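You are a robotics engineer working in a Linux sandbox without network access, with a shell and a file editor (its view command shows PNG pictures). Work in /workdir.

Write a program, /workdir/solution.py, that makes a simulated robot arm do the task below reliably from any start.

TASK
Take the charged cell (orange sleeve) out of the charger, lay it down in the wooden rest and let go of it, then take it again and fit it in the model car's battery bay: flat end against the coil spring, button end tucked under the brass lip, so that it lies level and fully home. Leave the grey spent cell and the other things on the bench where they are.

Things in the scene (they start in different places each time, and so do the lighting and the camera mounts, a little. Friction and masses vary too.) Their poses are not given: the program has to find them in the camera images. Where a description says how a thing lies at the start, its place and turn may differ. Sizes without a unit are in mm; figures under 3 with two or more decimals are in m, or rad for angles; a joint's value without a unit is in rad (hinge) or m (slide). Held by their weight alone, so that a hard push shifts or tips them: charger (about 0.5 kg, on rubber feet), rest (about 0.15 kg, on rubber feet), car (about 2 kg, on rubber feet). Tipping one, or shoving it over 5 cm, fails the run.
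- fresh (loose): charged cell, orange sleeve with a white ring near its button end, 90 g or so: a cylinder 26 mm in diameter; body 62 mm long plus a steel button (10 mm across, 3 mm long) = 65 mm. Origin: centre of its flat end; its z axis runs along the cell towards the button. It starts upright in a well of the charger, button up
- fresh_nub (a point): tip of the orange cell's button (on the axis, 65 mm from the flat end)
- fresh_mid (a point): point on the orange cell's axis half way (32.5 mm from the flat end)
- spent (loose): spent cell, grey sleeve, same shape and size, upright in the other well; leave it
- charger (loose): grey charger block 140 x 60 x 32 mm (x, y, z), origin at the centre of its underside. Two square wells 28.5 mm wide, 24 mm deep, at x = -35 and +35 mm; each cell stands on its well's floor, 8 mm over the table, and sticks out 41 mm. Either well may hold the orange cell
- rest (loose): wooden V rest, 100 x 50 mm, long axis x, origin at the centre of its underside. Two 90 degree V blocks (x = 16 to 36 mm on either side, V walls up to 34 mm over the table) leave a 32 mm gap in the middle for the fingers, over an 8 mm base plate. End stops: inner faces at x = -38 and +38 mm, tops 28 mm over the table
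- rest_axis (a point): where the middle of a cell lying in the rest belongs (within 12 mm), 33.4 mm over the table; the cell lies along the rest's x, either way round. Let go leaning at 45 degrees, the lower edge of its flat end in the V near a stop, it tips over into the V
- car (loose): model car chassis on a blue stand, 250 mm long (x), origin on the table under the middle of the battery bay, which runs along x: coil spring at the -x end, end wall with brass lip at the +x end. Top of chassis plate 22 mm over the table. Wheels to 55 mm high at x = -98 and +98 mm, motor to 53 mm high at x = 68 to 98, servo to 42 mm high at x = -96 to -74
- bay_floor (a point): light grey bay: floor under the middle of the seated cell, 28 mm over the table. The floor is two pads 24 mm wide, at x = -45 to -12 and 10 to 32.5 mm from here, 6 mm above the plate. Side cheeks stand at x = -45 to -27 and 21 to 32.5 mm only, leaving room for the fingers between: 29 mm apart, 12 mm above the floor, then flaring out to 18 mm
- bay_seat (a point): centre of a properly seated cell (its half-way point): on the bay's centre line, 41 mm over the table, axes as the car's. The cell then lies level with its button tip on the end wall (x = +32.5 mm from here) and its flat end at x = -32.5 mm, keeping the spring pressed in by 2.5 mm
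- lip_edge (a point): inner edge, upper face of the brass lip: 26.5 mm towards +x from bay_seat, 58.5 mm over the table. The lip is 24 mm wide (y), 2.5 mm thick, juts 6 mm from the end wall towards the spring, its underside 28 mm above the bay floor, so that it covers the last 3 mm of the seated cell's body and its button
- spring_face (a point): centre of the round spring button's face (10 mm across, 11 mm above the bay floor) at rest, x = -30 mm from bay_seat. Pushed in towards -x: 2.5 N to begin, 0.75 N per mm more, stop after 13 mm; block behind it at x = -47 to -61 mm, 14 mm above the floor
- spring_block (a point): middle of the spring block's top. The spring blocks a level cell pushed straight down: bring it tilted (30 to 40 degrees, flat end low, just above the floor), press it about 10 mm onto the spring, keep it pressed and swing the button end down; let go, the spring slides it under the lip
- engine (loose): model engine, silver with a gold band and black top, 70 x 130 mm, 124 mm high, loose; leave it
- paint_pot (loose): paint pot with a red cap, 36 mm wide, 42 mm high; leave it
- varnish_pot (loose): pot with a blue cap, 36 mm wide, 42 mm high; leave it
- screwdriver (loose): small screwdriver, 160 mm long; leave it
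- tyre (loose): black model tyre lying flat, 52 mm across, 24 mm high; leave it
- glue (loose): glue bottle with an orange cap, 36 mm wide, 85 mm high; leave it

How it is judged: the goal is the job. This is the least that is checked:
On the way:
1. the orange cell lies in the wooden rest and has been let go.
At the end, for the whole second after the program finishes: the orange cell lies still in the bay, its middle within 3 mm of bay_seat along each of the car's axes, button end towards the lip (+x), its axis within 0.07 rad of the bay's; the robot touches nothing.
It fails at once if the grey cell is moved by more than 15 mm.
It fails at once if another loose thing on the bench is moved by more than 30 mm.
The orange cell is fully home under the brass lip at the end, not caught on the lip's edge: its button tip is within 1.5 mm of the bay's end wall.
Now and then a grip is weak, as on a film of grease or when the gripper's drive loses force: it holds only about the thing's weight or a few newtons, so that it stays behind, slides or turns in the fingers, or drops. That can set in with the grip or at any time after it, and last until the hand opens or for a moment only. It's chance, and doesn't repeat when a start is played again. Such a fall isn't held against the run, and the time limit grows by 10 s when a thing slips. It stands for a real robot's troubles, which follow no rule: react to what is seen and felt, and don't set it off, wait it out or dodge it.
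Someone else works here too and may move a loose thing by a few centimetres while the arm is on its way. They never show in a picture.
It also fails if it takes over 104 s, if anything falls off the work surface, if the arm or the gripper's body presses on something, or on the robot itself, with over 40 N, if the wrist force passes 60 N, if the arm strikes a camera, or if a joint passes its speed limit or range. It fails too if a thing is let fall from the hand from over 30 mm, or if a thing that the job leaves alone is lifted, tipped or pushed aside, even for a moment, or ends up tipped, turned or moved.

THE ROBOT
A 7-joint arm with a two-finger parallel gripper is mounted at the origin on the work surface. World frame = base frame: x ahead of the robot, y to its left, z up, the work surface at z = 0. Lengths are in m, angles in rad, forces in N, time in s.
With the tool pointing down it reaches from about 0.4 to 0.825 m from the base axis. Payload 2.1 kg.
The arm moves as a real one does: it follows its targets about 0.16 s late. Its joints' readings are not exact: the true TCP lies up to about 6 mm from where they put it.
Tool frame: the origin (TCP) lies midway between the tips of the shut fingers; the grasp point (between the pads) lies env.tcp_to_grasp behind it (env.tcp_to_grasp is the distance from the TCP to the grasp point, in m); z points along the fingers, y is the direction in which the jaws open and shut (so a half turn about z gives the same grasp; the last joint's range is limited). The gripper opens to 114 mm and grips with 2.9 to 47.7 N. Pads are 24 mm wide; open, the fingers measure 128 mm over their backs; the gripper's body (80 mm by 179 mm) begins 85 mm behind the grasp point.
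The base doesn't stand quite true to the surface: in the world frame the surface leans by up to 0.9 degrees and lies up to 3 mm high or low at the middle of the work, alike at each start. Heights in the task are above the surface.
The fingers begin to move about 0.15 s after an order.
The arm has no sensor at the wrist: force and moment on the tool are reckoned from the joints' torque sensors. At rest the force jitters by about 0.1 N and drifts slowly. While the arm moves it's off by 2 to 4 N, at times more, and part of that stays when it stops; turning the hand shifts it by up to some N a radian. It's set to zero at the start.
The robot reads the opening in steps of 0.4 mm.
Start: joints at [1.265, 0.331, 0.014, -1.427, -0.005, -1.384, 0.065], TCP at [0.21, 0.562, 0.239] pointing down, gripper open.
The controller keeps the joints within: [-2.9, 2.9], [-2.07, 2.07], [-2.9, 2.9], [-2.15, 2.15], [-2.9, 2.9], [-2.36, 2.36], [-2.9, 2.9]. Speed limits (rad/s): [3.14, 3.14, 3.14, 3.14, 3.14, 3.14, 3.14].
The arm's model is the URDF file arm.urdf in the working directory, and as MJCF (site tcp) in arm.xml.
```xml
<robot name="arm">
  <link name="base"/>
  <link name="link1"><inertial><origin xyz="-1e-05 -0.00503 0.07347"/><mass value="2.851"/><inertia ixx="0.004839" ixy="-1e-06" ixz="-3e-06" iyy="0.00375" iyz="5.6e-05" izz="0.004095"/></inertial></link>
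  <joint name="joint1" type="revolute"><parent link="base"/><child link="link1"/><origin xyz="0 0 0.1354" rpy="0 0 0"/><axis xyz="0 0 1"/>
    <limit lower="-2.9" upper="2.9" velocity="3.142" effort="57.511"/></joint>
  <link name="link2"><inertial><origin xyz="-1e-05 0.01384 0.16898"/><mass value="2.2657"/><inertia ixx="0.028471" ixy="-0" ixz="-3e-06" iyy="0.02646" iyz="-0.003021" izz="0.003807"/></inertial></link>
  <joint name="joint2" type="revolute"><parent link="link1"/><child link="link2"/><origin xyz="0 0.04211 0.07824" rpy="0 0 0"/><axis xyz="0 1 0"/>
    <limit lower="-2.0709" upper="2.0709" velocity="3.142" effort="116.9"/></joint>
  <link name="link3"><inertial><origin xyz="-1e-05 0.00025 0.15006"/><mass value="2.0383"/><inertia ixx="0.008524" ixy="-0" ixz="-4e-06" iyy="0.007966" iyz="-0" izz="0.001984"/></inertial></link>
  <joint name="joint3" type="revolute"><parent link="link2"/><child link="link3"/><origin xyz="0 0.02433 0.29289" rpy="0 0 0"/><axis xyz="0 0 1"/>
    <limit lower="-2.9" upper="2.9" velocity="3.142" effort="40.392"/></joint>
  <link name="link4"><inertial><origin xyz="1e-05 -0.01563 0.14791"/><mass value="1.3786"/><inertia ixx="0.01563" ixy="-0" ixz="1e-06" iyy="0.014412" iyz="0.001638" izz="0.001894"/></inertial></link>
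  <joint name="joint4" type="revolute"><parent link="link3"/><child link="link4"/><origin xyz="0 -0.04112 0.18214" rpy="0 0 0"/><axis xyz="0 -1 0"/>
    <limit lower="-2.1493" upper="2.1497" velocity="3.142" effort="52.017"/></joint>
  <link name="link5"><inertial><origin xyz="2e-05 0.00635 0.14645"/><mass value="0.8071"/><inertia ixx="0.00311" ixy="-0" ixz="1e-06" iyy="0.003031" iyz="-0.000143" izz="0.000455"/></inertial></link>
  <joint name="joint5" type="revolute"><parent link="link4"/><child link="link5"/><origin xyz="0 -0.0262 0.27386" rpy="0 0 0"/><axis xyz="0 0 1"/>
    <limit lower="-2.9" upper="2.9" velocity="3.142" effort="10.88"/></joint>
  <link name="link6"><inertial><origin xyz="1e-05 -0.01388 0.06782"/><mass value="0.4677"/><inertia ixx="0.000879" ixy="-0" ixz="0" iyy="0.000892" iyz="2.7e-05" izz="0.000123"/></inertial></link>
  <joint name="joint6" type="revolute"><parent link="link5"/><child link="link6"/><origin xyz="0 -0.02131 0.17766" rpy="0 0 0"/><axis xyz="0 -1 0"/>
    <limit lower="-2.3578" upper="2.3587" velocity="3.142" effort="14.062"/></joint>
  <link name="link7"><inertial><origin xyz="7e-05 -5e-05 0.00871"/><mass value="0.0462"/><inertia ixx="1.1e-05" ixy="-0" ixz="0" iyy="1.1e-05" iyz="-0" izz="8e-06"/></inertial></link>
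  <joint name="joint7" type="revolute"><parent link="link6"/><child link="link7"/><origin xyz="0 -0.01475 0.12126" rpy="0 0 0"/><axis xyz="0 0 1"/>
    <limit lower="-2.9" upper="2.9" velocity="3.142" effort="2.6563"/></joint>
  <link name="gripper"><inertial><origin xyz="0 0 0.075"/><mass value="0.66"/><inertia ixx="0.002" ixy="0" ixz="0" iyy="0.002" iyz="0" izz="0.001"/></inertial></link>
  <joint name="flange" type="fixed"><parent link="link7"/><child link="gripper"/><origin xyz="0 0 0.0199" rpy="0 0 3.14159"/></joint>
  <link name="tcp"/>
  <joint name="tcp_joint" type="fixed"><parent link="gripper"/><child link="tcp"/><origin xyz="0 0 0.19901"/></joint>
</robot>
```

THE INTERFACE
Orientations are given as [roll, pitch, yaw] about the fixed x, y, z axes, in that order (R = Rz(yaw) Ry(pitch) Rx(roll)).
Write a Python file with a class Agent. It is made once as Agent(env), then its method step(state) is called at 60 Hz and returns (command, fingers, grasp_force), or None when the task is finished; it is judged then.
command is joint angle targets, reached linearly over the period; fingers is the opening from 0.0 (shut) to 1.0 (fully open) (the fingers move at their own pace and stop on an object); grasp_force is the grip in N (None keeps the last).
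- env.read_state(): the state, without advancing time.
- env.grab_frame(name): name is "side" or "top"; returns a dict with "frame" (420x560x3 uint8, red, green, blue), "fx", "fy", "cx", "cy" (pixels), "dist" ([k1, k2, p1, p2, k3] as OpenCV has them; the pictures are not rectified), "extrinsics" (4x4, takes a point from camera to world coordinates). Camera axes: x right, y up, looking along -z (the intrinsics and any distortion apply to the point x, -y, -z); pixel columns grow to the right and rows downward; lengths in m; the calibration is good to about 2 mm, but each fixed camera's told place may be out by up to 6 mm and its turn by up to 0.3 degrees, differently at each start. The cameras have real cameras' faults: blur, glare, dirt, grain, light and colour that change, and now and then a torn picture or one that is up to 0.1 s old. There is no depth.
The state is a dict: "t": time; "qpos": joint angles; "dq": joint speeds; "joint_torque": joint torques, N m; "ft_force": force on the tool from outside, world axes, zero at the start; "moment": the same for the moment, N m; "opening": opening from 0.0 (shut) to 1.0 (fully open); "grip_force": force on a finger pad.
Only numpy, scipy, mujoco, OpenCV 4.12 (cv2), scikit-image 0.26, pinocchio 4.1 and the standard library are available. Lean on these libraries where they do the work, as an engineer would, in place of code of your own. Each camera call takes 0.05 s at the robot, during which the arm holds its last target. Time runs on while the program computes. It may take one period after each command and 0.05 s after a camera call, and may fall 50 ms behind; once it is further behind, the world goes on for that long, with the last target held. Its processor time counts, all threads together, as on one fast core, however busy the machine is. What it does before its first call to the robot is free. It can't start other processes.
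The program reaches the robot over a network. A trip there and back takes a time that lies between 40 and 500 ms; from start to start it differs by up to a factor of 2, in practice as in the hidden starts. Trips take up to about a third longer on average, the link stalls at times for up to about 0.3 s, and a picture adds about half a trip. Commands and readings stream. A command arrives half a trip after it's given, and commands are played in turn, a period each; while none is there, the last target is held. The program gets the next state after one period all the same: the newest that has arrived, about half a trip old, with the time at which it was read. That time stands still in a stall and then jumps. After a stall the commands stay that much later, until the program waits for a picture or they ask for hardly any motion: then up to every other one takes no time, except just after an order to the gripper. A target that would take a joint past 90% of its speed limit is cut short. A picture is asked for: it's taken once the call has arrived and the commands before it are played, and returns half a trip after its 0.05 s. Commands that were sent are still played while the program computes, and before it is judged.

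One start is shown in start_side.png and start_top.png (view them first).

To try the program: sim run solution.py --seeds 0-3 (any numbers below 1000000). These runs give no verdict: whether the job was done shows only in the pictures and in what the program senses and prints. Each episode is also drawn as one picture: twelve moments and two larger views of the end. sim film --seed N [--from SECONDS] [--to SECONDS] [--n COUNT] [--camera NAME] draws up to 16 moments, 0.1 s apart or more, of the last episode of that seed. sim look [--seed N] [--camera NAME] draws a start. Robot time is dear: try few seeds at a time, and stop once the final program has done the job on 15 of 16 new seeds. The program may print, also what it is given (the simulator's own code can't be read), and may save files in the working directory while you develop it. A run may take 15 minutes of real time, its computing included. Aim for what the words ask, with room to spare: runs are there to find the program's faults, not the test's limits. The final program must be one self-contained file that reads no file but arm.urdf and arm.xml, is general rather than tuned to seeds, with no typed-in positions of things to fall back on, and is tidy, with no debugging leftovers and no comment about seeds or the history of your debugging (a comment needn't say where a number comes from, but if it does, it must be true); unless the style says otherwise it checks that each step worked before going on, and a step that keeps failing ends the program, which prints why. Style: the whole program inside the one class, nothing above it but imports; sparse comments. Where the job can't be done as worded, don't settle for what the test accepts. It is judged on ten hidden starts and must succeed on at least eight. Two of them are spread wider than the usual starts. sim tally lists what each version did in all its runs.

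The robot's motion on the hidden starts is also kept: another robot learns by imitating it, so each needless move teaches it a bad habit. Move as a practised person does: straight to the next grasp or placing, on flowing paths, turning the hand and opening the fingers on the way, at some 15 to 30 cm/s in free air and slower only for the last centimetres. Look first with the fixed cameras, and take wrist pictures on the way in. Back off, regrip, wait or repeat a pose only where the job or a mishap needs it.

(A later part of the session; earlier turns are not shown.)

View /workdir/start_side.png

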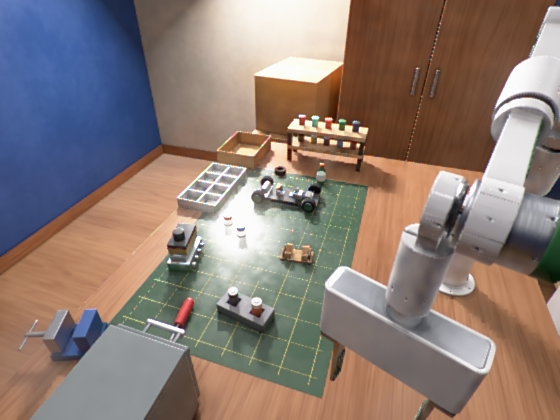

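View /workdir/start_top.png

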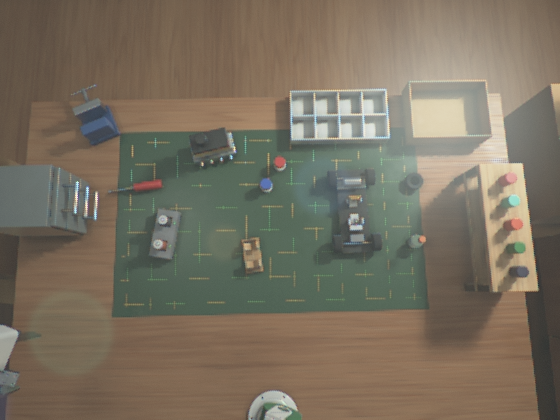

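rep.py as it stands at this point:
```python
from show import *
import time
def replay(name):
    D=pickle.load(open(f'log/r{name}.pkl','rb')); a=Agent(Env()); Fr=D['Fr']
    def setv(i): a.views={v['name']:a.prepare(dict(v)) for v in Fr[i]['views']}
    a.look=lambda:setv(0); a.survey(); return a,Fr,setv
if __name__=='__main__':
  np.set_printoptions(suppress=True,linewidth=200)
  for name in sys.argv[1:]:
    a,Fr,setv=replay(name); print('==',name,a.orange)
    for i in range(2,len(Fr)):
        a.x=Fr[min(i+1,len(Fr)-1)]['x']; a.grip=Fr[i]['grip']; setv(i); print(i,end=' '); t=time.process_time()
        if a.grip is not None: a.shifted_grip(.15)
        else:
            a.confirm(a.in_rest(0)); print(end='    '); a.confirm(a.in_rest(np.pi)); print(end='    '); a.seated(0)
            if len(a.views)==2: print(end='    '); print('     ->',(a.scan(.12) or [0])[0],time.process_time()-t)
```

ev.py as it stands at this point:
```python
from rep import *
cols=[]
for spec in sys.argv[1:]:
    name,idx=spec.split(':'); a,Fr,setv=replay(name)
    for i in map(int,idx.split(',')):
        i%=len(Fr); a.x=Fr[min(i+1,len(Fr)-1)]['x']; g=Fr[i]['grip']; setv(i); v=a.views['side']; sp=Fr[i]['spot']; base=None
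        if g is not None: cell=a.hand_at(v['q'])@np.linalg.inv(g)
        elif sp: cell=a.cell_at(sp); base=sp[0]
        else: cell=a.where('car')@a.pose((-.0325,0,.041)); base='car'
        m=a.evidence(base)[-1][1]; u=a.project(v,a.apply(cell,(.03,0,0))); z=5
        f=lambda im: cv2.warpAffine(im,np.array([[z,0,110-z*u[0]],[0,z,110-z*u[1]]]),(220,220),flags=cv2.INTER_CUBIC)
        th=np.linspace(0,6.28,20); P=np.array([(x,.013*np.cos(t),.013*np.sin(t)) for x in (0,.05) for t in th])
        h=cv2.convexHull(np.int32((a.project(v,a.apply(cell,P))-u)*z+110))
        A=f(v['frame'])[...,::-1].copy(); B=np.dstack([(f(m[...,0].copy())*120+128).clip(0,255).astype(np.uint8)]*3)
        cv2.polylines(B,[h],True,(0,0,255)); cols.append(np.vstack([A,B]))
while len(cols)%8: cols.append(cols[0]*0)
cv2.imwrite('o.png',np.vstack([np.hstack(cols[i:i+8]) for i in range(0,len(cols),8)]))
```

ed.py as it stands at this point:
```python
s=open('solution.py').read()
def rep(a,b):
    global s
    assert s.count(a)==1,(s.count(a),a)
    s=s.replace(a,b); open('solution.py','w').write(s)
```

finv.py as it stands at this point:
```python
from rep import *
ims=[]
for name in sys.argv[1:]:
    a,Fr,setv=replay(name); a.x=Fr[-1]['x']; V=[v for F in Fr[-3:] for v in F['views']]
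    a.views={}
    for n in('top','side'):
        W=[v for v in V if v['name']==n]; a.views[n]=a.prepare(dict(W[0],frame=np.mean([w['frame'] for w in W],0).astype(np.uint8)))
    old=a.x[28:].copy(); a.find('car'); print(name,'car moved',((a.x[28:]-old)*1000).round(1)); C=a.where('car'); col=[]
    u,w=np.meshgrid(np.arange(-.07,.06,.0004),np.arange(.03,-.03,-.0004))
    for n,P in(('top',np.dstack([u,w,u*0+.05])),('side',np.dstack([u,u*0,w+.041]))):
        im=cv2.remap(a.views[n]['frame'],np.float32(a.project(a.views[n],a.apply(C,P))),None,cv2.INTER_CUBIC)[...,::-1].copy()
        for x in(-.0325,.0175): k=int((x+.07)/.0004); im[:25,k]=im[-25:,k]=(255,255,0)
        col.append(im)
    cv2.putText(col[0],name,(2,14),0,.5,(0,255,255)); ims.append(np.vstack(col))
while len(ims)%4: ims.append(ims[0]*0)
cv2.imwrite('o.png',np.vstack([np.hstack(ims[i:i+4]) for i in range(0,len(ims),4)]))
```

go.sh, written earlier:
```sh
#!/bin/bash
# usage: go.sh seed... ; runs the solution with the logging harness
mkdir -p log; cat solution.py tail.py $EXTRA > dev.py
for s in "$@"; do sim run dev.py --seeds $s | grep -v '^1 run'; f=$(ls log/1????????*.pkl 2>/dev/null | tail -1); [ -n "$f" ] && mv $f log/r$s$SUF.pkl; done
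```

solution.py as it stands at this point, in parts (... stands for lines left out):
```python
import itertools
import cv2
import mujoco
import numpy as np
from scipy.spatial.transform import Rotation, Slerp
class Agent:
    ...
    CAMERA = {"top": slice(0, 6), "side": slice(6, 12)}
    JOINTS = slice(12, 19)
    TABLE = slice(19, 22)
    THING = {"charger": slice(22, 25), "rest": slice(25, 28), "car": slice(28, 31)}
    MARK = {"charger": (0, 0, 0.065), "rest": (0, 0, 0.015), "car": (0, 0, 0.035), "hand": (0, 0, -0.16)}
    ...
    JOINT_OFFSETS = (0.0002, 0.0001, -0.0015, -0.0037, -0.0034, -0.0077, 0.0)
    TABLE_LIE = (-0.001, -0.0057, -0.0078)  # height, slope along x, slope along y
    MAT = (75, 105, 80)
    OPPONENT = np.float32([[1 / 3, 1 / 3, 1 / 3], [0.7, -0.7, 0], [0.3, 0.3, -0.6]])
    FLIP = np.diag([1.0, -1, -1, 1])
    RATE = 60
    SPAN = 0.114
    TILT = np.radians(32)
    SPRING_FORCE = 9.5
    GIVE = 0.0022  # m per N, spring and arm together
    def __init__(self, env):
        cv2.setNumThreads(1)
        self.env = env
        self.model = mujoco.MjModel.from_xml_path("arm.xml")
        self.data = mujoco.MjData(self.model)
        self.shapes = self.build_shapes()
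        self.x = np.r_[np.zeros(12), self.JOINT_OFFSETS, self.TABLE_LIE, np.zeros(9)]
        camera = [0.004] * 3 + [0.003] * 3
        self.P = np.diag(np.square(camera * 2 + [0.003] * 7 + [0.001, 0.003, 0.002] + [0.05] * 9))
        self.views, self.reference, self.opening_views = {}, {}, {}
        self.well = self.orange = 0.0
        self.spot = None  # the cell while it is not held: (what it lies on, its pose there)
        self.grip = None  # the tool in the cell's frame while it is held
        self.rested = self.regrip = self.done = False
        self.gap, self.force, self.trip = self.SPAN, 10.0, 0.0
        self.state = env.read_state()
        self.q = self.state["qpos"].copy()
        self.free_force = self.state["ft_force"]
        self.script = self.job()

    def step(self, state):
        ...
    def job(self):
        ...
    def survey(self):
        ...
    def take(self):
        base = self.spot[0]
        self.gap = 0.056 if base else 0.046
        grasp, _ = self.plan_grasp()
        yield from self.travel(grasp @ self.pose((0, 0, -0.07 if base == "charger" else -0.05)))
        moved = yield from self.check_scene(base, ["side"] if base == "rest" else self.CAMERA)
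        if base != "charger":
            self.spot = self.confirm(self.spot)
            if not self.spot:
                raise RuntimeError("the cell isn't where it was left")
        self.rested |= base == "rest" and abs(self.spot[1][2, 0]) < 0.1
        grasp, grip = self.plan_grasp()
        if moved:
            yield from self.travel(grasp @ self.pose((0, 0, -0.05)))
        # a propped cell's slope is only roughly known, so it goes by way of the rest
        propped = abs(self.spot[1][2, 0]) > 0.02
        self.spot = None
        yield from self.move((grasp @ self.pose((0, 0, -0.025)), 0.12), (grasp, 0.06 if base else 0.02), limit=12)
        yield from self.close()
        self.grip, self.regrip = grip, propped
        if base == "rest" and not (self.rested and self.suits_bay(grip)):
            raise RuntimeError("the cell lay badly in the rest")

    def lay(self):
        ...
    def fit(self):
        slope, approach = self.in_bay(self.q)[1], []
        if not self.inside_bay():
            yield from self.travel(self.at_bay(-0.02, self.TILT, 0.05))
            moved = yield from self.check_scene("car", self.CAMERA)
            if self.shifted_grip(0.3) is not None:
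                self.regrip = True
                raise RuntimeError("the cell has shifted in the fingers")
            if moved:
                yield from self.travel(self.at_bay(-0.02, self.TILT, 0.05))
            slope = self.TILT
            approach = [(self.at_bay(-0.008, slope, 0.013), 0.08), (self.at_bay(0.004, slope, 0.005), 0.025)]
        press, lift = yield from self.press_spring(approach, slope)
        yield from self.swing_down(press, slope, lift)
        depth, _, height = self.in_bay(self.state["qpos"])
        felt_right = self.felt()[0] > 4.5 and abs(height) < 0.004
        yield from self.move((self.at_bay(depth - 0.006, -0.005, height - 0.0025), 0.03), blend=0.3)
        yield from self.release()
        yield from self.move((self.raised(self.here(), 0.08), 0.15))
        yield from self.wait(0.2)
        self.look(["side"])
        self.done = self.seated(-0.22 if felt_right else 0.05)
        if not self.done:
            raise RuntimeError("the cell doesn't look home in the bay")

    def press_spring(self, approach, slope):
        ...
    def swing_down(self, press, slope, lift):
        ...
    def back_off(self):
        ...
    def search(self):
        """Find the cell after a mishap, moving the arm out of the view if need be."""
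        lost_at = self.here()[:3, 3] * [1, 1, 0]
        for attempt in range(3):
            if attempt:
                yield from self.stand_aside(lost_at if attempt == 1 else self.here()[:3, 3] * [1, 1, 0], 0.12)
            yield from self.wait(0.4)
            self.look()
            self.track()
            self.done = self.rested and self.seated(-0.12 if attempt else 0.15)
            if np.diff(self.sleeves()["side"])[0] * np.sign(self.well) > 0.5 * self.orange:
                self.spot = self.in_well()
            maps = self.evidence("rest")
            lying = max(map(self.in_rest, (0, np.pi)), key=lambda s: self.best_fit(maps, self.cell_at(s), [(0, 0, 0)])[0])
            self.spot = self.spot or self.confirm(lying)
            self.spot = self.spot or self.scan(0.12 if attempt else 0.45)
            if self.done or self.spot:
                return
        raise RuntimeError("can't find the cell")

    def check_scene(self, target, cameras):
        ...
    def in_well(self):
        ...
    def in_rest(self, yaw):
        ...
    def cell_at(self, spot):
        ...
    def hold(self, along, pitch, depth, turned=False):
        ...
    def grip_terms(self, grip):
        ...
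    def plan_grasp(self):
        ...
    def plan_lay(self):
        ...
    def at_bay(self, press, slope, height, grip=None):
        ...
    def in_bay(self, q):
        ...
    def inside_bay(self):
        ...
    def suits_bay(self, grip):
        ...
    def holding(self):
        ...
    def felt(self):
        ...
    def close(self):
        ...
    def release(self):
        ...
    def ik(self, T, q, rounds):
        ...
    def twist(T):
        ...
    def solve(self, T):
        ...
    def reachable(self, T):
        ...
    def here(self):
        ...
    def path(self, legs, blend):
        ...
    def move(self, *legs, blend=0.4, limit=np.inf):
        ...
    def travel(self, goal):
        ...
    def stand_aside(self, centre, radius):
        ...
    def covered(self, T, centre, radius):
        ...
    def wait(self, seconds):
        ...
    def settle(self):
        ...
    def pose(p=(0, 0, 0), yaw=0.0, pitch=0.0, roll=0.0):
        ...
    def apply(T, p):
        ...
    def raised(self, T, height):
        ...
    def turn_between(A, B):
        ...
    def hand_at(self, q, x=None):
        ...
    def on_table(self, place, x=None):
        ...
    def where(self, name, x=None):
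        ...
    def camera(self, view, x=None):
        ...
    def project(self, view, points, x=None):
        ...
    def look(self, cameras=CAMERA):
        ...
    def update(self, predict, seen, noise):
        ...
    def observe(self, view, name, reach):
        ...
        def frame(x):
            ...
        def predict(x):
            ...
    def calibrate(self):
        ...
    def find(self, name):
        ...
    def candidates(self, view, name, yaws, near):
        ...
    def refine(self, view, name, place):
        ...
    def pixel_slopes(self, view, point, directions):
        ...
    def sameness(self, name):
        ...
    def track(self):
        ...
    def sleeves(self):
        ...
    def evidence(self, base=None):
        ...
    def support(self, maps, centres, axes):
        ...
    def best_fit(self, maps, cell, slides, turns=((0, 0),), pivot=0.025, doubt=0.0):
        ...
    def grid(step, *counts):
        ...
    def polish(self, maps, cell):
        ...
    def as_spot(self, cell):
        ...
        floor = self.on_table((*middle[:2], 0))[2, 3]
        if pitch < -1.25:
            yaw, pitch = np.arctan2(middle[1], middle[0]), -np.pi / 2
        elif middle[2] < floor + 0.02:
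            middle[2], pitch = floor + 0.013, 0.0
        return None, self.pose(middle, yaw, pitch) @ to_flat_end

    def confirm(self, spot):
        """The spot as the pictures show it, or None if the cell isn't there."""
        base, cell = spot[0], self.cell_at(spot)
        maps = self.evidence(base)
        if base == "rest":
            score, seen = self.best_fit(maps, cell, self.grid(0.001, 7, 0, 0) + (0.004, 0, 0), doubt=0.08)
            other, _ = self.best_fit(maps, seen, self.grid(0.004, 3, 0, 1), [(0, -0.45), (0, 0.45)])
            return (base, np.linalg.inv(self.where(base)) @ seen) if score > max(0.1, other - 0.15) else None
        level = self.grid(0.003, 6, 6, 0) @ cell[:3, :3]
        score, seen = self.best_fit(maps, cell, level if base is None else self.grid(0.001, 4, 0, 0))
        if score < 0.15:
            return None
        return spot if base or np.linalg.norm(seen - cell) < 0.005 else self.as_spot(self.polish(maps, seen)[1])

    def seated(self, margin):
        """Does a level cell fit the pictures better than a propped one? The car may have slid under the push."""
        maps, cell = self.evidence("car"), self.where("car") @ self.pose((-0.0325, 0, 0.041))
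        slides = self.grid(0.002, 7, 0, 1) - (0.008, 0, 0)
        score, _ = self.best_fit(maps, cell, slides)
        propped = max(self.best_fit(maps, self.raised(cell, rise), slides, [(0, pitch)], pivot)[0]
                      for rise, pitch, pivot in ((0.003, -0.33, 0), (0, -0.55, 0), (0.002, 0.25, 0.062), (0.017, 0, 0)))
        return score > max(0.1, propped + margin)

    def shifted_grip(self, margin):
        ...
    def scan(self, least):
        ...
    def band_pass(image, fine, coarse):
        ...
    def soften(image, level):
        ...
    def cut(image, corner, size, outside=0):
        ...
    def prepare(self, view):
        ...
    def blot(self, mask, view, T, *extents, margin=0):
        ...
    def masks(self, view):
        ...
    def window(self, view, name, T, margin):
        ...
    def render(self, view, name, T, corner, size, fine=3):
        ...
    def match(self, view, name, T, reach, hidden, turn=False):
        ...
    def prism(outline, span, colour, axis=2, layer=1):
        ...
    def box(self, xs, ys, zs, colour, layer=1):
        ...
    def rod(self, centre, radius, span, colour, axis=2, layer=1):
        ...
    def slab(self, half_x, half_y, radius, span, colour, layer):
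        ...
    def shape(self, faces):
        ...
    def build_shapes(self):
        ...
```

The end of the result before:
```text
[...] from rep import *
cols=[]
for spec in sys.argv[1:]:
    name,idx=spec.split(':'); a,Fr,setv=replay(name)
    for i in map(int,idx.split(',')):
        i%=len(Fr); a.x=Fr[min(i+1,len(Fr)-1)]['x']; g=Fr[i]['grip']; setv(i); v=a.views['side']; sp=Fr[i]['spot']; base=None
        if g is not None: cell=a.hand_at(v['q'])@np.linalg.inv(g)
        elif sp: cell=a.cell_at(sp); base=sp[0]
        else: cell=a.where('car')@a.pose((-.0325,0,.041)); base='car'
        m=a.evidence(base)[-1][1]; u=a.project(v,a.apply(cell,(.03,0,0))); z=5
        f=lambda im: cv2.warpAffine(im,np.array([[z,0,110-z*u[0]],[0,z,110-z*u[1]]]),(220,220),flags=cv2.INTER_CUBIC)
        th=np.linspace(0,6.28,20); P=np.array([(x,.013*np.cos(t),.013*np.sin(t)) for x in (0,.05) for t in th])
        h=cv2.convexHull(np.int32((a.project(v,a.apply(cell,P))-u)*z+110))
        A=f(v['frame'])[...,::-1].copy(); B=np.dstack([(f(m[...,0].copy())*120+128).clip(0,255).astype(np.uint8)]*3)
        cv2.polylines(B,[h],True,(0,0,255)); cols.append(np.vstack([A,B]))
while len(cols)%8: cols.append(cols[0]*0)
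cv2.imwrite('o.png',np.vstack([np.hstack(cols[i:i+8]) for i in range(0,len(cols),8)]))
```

```bash
cd /workdir && export OMP_NUM_THREADS=1 OPENBLAS_NUM_THREADS=1 && cat > cf.py <<'E'
from rep import *
np.set_printoptions(suppress=True,linewidth=200,precision=2)
for name in sys.argv[1:]:
    a,Fr,setv=replay(name)
    for i in range(2,len(Fr)):
        sp=Fr[i]['spot']
        if not sp or sp[0]!='rest': continue
        a.x=Fr[min(i+1,len(Fr)-1)]['x'].copy(); a.grip=None; a.spot=sp; setv(i)
        maps=a.evidence('rest'); cell=a.cell_at(sp)
        score, seen = a.best_fit(maps, cell, a.grid(0.001, 7, 0, 0) + (0.004, 0, 0), doubt=0.08)
        other, _ = a.best_fit(maps, seen, a.grid(0.004, 3, 0, 1), [(0, -0.45), (0, 0.45)])
        a.views={k:a.opening_views[k] for k in a.views}; e=a.best_fit(a.evidence('rest'), cell, a.grid(0.001, 7, 0, 0) + (0.004, 0, 0), doubt=0.08)[0]
        print(name,i,list(a.views),round(a.orange,2),np.array([score,other,e]),((np.linalg.inv(cell)@seen)[0,3]*1000).round())
E
python cf.py 115 100 107 20 21 22 23 24 26 27 28 29 8 20f 23f 25f 28f 5f; python ev.py 115:3,4,5 100:3 107:3 22:4 24:4
```

View /workdir/o.png

```text
115 3 ['side'] 0.62 [-0.03  0.04 -0.4 ] 0.0
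115 5 ['side'] 0.62 [-0.01  0.05 -0.4 ] 0.0
100 3 ['side'] 0.4 [ 0.5   0.52 -0.42] -3.0
107 3 ['side'] 0.5 [ 0.73  0.74 -0.55] 1.0
20 3 ['side'] 0.61 [ 0.55  0.53 -0.58] 0.0
21 3 ['side'] 0.6 [ 0.63  0.63 -0.55] -1.0
22 3 ['side'] 0.7 [ 0.61  0.62 -0.62] -0.0
22 5 ['side'] 0.7 [ 0.65  0.64 -0.63] 0.0
23 3 ['side'] 0.65 [ 0.45  0.47 -0.49] 0.0
24 4 ['side'] 0.4 [ 0.76  0.74 -0.51] -1.0
26 3 ['side'] 0.63 [ 0.45  0.51 -0.39] 1.0
27 3 ['side'] 0.56 [ 0.55  0.58 -0.64] 0.0
28 3 ['side'] 0.5 [ 0.7   0.72 -0.48] -2.0
29 3 ['side'] 0.4 [ 0.7   0.63 -0.77] -0.0
8 3 ['side'] 0.4 [ 0.6   0.63 -0.45] 0.0
20f 3 ['side'] 0.61 [ 0.59  0.56 -0.58] -2.0
23f 3 ['side'] 0.65 [ 0.45  0.47 -0.49] 0.0
25f 4 ['side'] 0.61 [ 0.63  0.64 -0.5 ] -0.0
28f 3 ['side'] 0.5 [ 0.69  0.7  -0.48] -1.0
28f 10 ['side'] 0.5 [ 0.66  0.67 -0.47] 2.0
5f 3 ['side'] 0.61 [ 0.57  0.66 -0.45] 1.0
```

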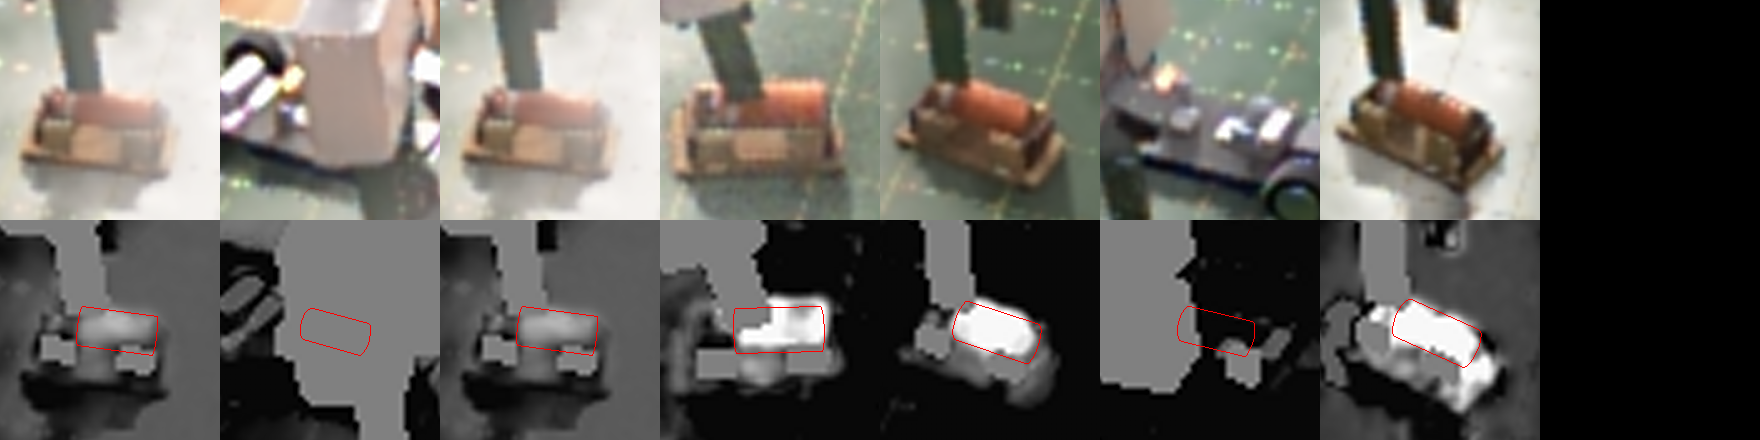

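```bash
cd /workdir && export OMP_NUM_THREADS=1 OPENBLAS_NUM_THREADS=1 && cat > e.py <<'E'
from ed import *
rep("self.rested = self.regrip = self.done = False","self.rested = self.regrip = self.searched = self.done = False")
rep('''            self.spot = self.confirm(self.spot)
            if not self.spot:
''','''            # glare can hide the cell, but it can't roll out of the rest or the bay once it has been found there
            self.spot = self.confirm(self.spot, -0.2) or (self.spot if base and self.searched else None)
            if not self.spot:
''')
rep('''        self.spot = None
        yield from self.move((grasp @''','''        self.spot, self.searched = None, False
        yield from self.move((grasp @''')
rep('''        lost_at = self.here()[:3, 3] * [1, 1, 0]
''','''        lost_at, self.searched = self.here()[:3, 3] * [1, 1, 0], True
''')
rep("self.confirm(lying)","self.confirm(lying, 0.1)")
rep("def confirm(self, spot):","def confirm(self, spot, least):")
rep("score > max(0.1, other - 0.15)","score > max(least, other - 0.15)")
rep("self.done = self.seated(-0.22 if felt_right else 0.05)","self.done = self.seated(-0.22, -0.2) if felt_right else self.seated(0.05, 0.1)")
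rep("self.seated(-0.12 if attempt else 0.15)","self.seated(-0.12 if attempt else 0.15, 0.1)")
rep("def seated(self, margin):","def seated(self, margin, least):")
rep("score > max(0.1, propped + margin)","score > max(least, propped + margin)")
E
python e.py; EXTRA=fin.py ./go.sh 115; python finv.py 115; sed -n 94,118p solution.py
```

View /workdir/o.png

```text
seed 115: ran (33.26 s, 0.63 s of it while the program computed)
  peaks (forces smoothed over 0.04 s; joint_speed as a share of its limit): {'wrist_N': 10.58, 'joint_speed': 0.38}
  printed:
    The cell is home in the bay.
    finished at 27.1
seed 115 drawn, picture: /workdir/pics/film_80_115.png
115 car moved [-6.2  0.7 -2.4]
    def take(self):
        base = self.spot[0]
        self.gap = 0.056 if base else 0.046
        grasp, _ = self.plan_grasp()
        yield from self.travel(grasp @ self.pose((0, 0, -0.07 if base == "charger" else -0.05)))
        moved = yield from self.check_scene(base, ["side"] if base == "rest" else self.CAMERA)
        if base != "charger":
            # glare can hide the cell, but it can't roll out of the rest or the bay once it has been found there
            self.spot = self.confirm(self.spot, -0.2) or (self.spot if base and self.searched else None)
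            if not self.spot:
                raise RuntimeError("the cell isn't where it was left")
        self.rested |= base == "rest" and abs(self.spot[1][2, 0]) < 0.1
        grasp, grip = self.plan_grasp()
        if moved:
            yield from self.travel(grasp @ self.pose((0, 0, -0.05)))
        # a propped cell's slope is only roughly known, so it goes by way of the rest
        propped = abs(self.spot[1][2, 0]) > 0.02
        self.spot, self.searched = None, False
        yield from self.move((grasp @ self.pose((0, 0, -0.025)), 0.12), (grasp, 0.06 if base else 0.02), limit=12)
        yield from self.close()
        self.grip, self.regrip = grip, propped
        if base == "rest" and not (self.rested and self.suits_bay(grip)):
            raise RuntimeError("the cell lay badly in the rest")

    def lay(self):
```

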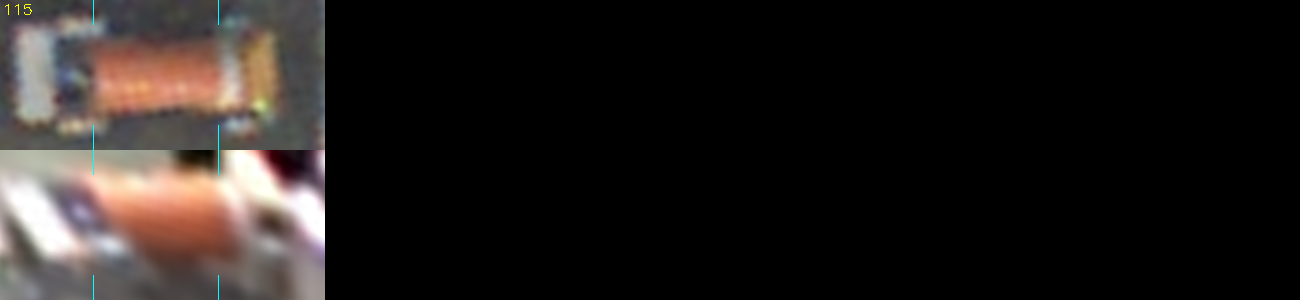

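```bash
cd /workdir && export OMP_NUM_THREADS=1 OPENBLAS_NUM_THREADS=1 && python - <<'E'
from ed import *
rep('''or None if the cell isn't there."""''','''or None if the cell isn't there. In the rest, `least` evidence will do."""''')
E
awk 'length>125' solution.py; sim run solution.py --seeds 116-119;  sim run solution.py --seeds 120-123
```

```text
seed 116: ran (30.48 s, 0.62 s of it while the program computed)
  peaks (forces smoothed over 0.04 s; joint_speed as a share of its limit): {'wrist_N': 11.5, 'joint_speed': 0.42}
  printed:
    The cell is home in the bay.
seed 117: ran (27.47 s, 0.82 s of it while the program computed)
  peaks (forces smoothed over 0.04 s; joint_speed as a share of its limit): {'wrist_N': 18.74, 'joint_speed': 0.41}; upsets: ['rest was moved 29 mm at 2.7 s']
  printed:
    The cell is home in the bay.
seed 118: ran (29.92 s, 0.94 s of it while the program computed)
  peaks (forces smoothed over 0.04 s; joint_speed as a share of its limit): {'wrist_N': 15.82, 'joint_speed': 0.38}; upsets: ['rest was moved 15 mm at 9.1 s']
  printed:
    The cell is home in the bay.
seed 119: ran (27.37 s, 0.75 s of it while the program computed)
  peaks (forces smoothed over 0.04 s; joint_speed as a share of its limit): {'wrist_N': 16.95, 'joint_speed': 0.3}; upsets: ['rest was moved 27 mm at 7.7 s']
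  printed:
    The cell is home in the bay.
seed 116 drawn, picture: /workdir/pics/film_84_116.png
seed 117 drawn, picture: /workdir/pics/film_84_117.png
seed 118 drawn, picture: /workdir/pics/film_84_118.png
seed 119 drawn, picture: /workdir/pics/film_84_119.png
4 run
seed 120: ran (28.31 s, 0.82 s of it while the program computed)
  peaks (forces smoothed over 0.04 s; joint_speed as a share of its limit): {'wrist_N': 12.41, 'joint_speed': 0.38}
  printed:
    The cell is home in the bay.
seed 121: ran (28.28 s, 0.51 s of it while the program computed)
  peaks (forces smoothed over 0.04 s; joint_speed as a share of its limit): {'wrist_N': 12.36, 'joint_speed': 0.41}; upsets: ['rest was moved 15 mm at 8.2 s']
  printed:
    The cell is home in the bay.
seed 122: ran (36.06 s, 0.98 s of it while the program computed)
  peaks (forces smoothed over 0.04 s; joint_speed as a share of its limit): {'wrist_N': 13.11, 'joint_speed': 0.33}; upsets: ['rest was moved 25 mm at 3.4 s']
  printed:
    The cell is home in the bay.
seed 123: ran (30.86 s, 0.59 s of it while the program computed)
  peaks (forces smoothed over 0.04 s; joint_speed as a share of its limit): {'wrist_N': 10.78, 'joint_speed': 0.4}; upsets: ['rest was moved 18 mm at 3.2 s']
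  printed:
    The cell is home in the bay.
seed 120 drawn, picture: /workdir/pics/film_88_120.png
seed 121 drawn, picture: /workdir/pics/film_88_121.png
seed 122 drawn, picture: /workdir/pics/film_88_122.png
seed 123 drawn, picture: /workdir/pics/film_88_123.png
4 run
```

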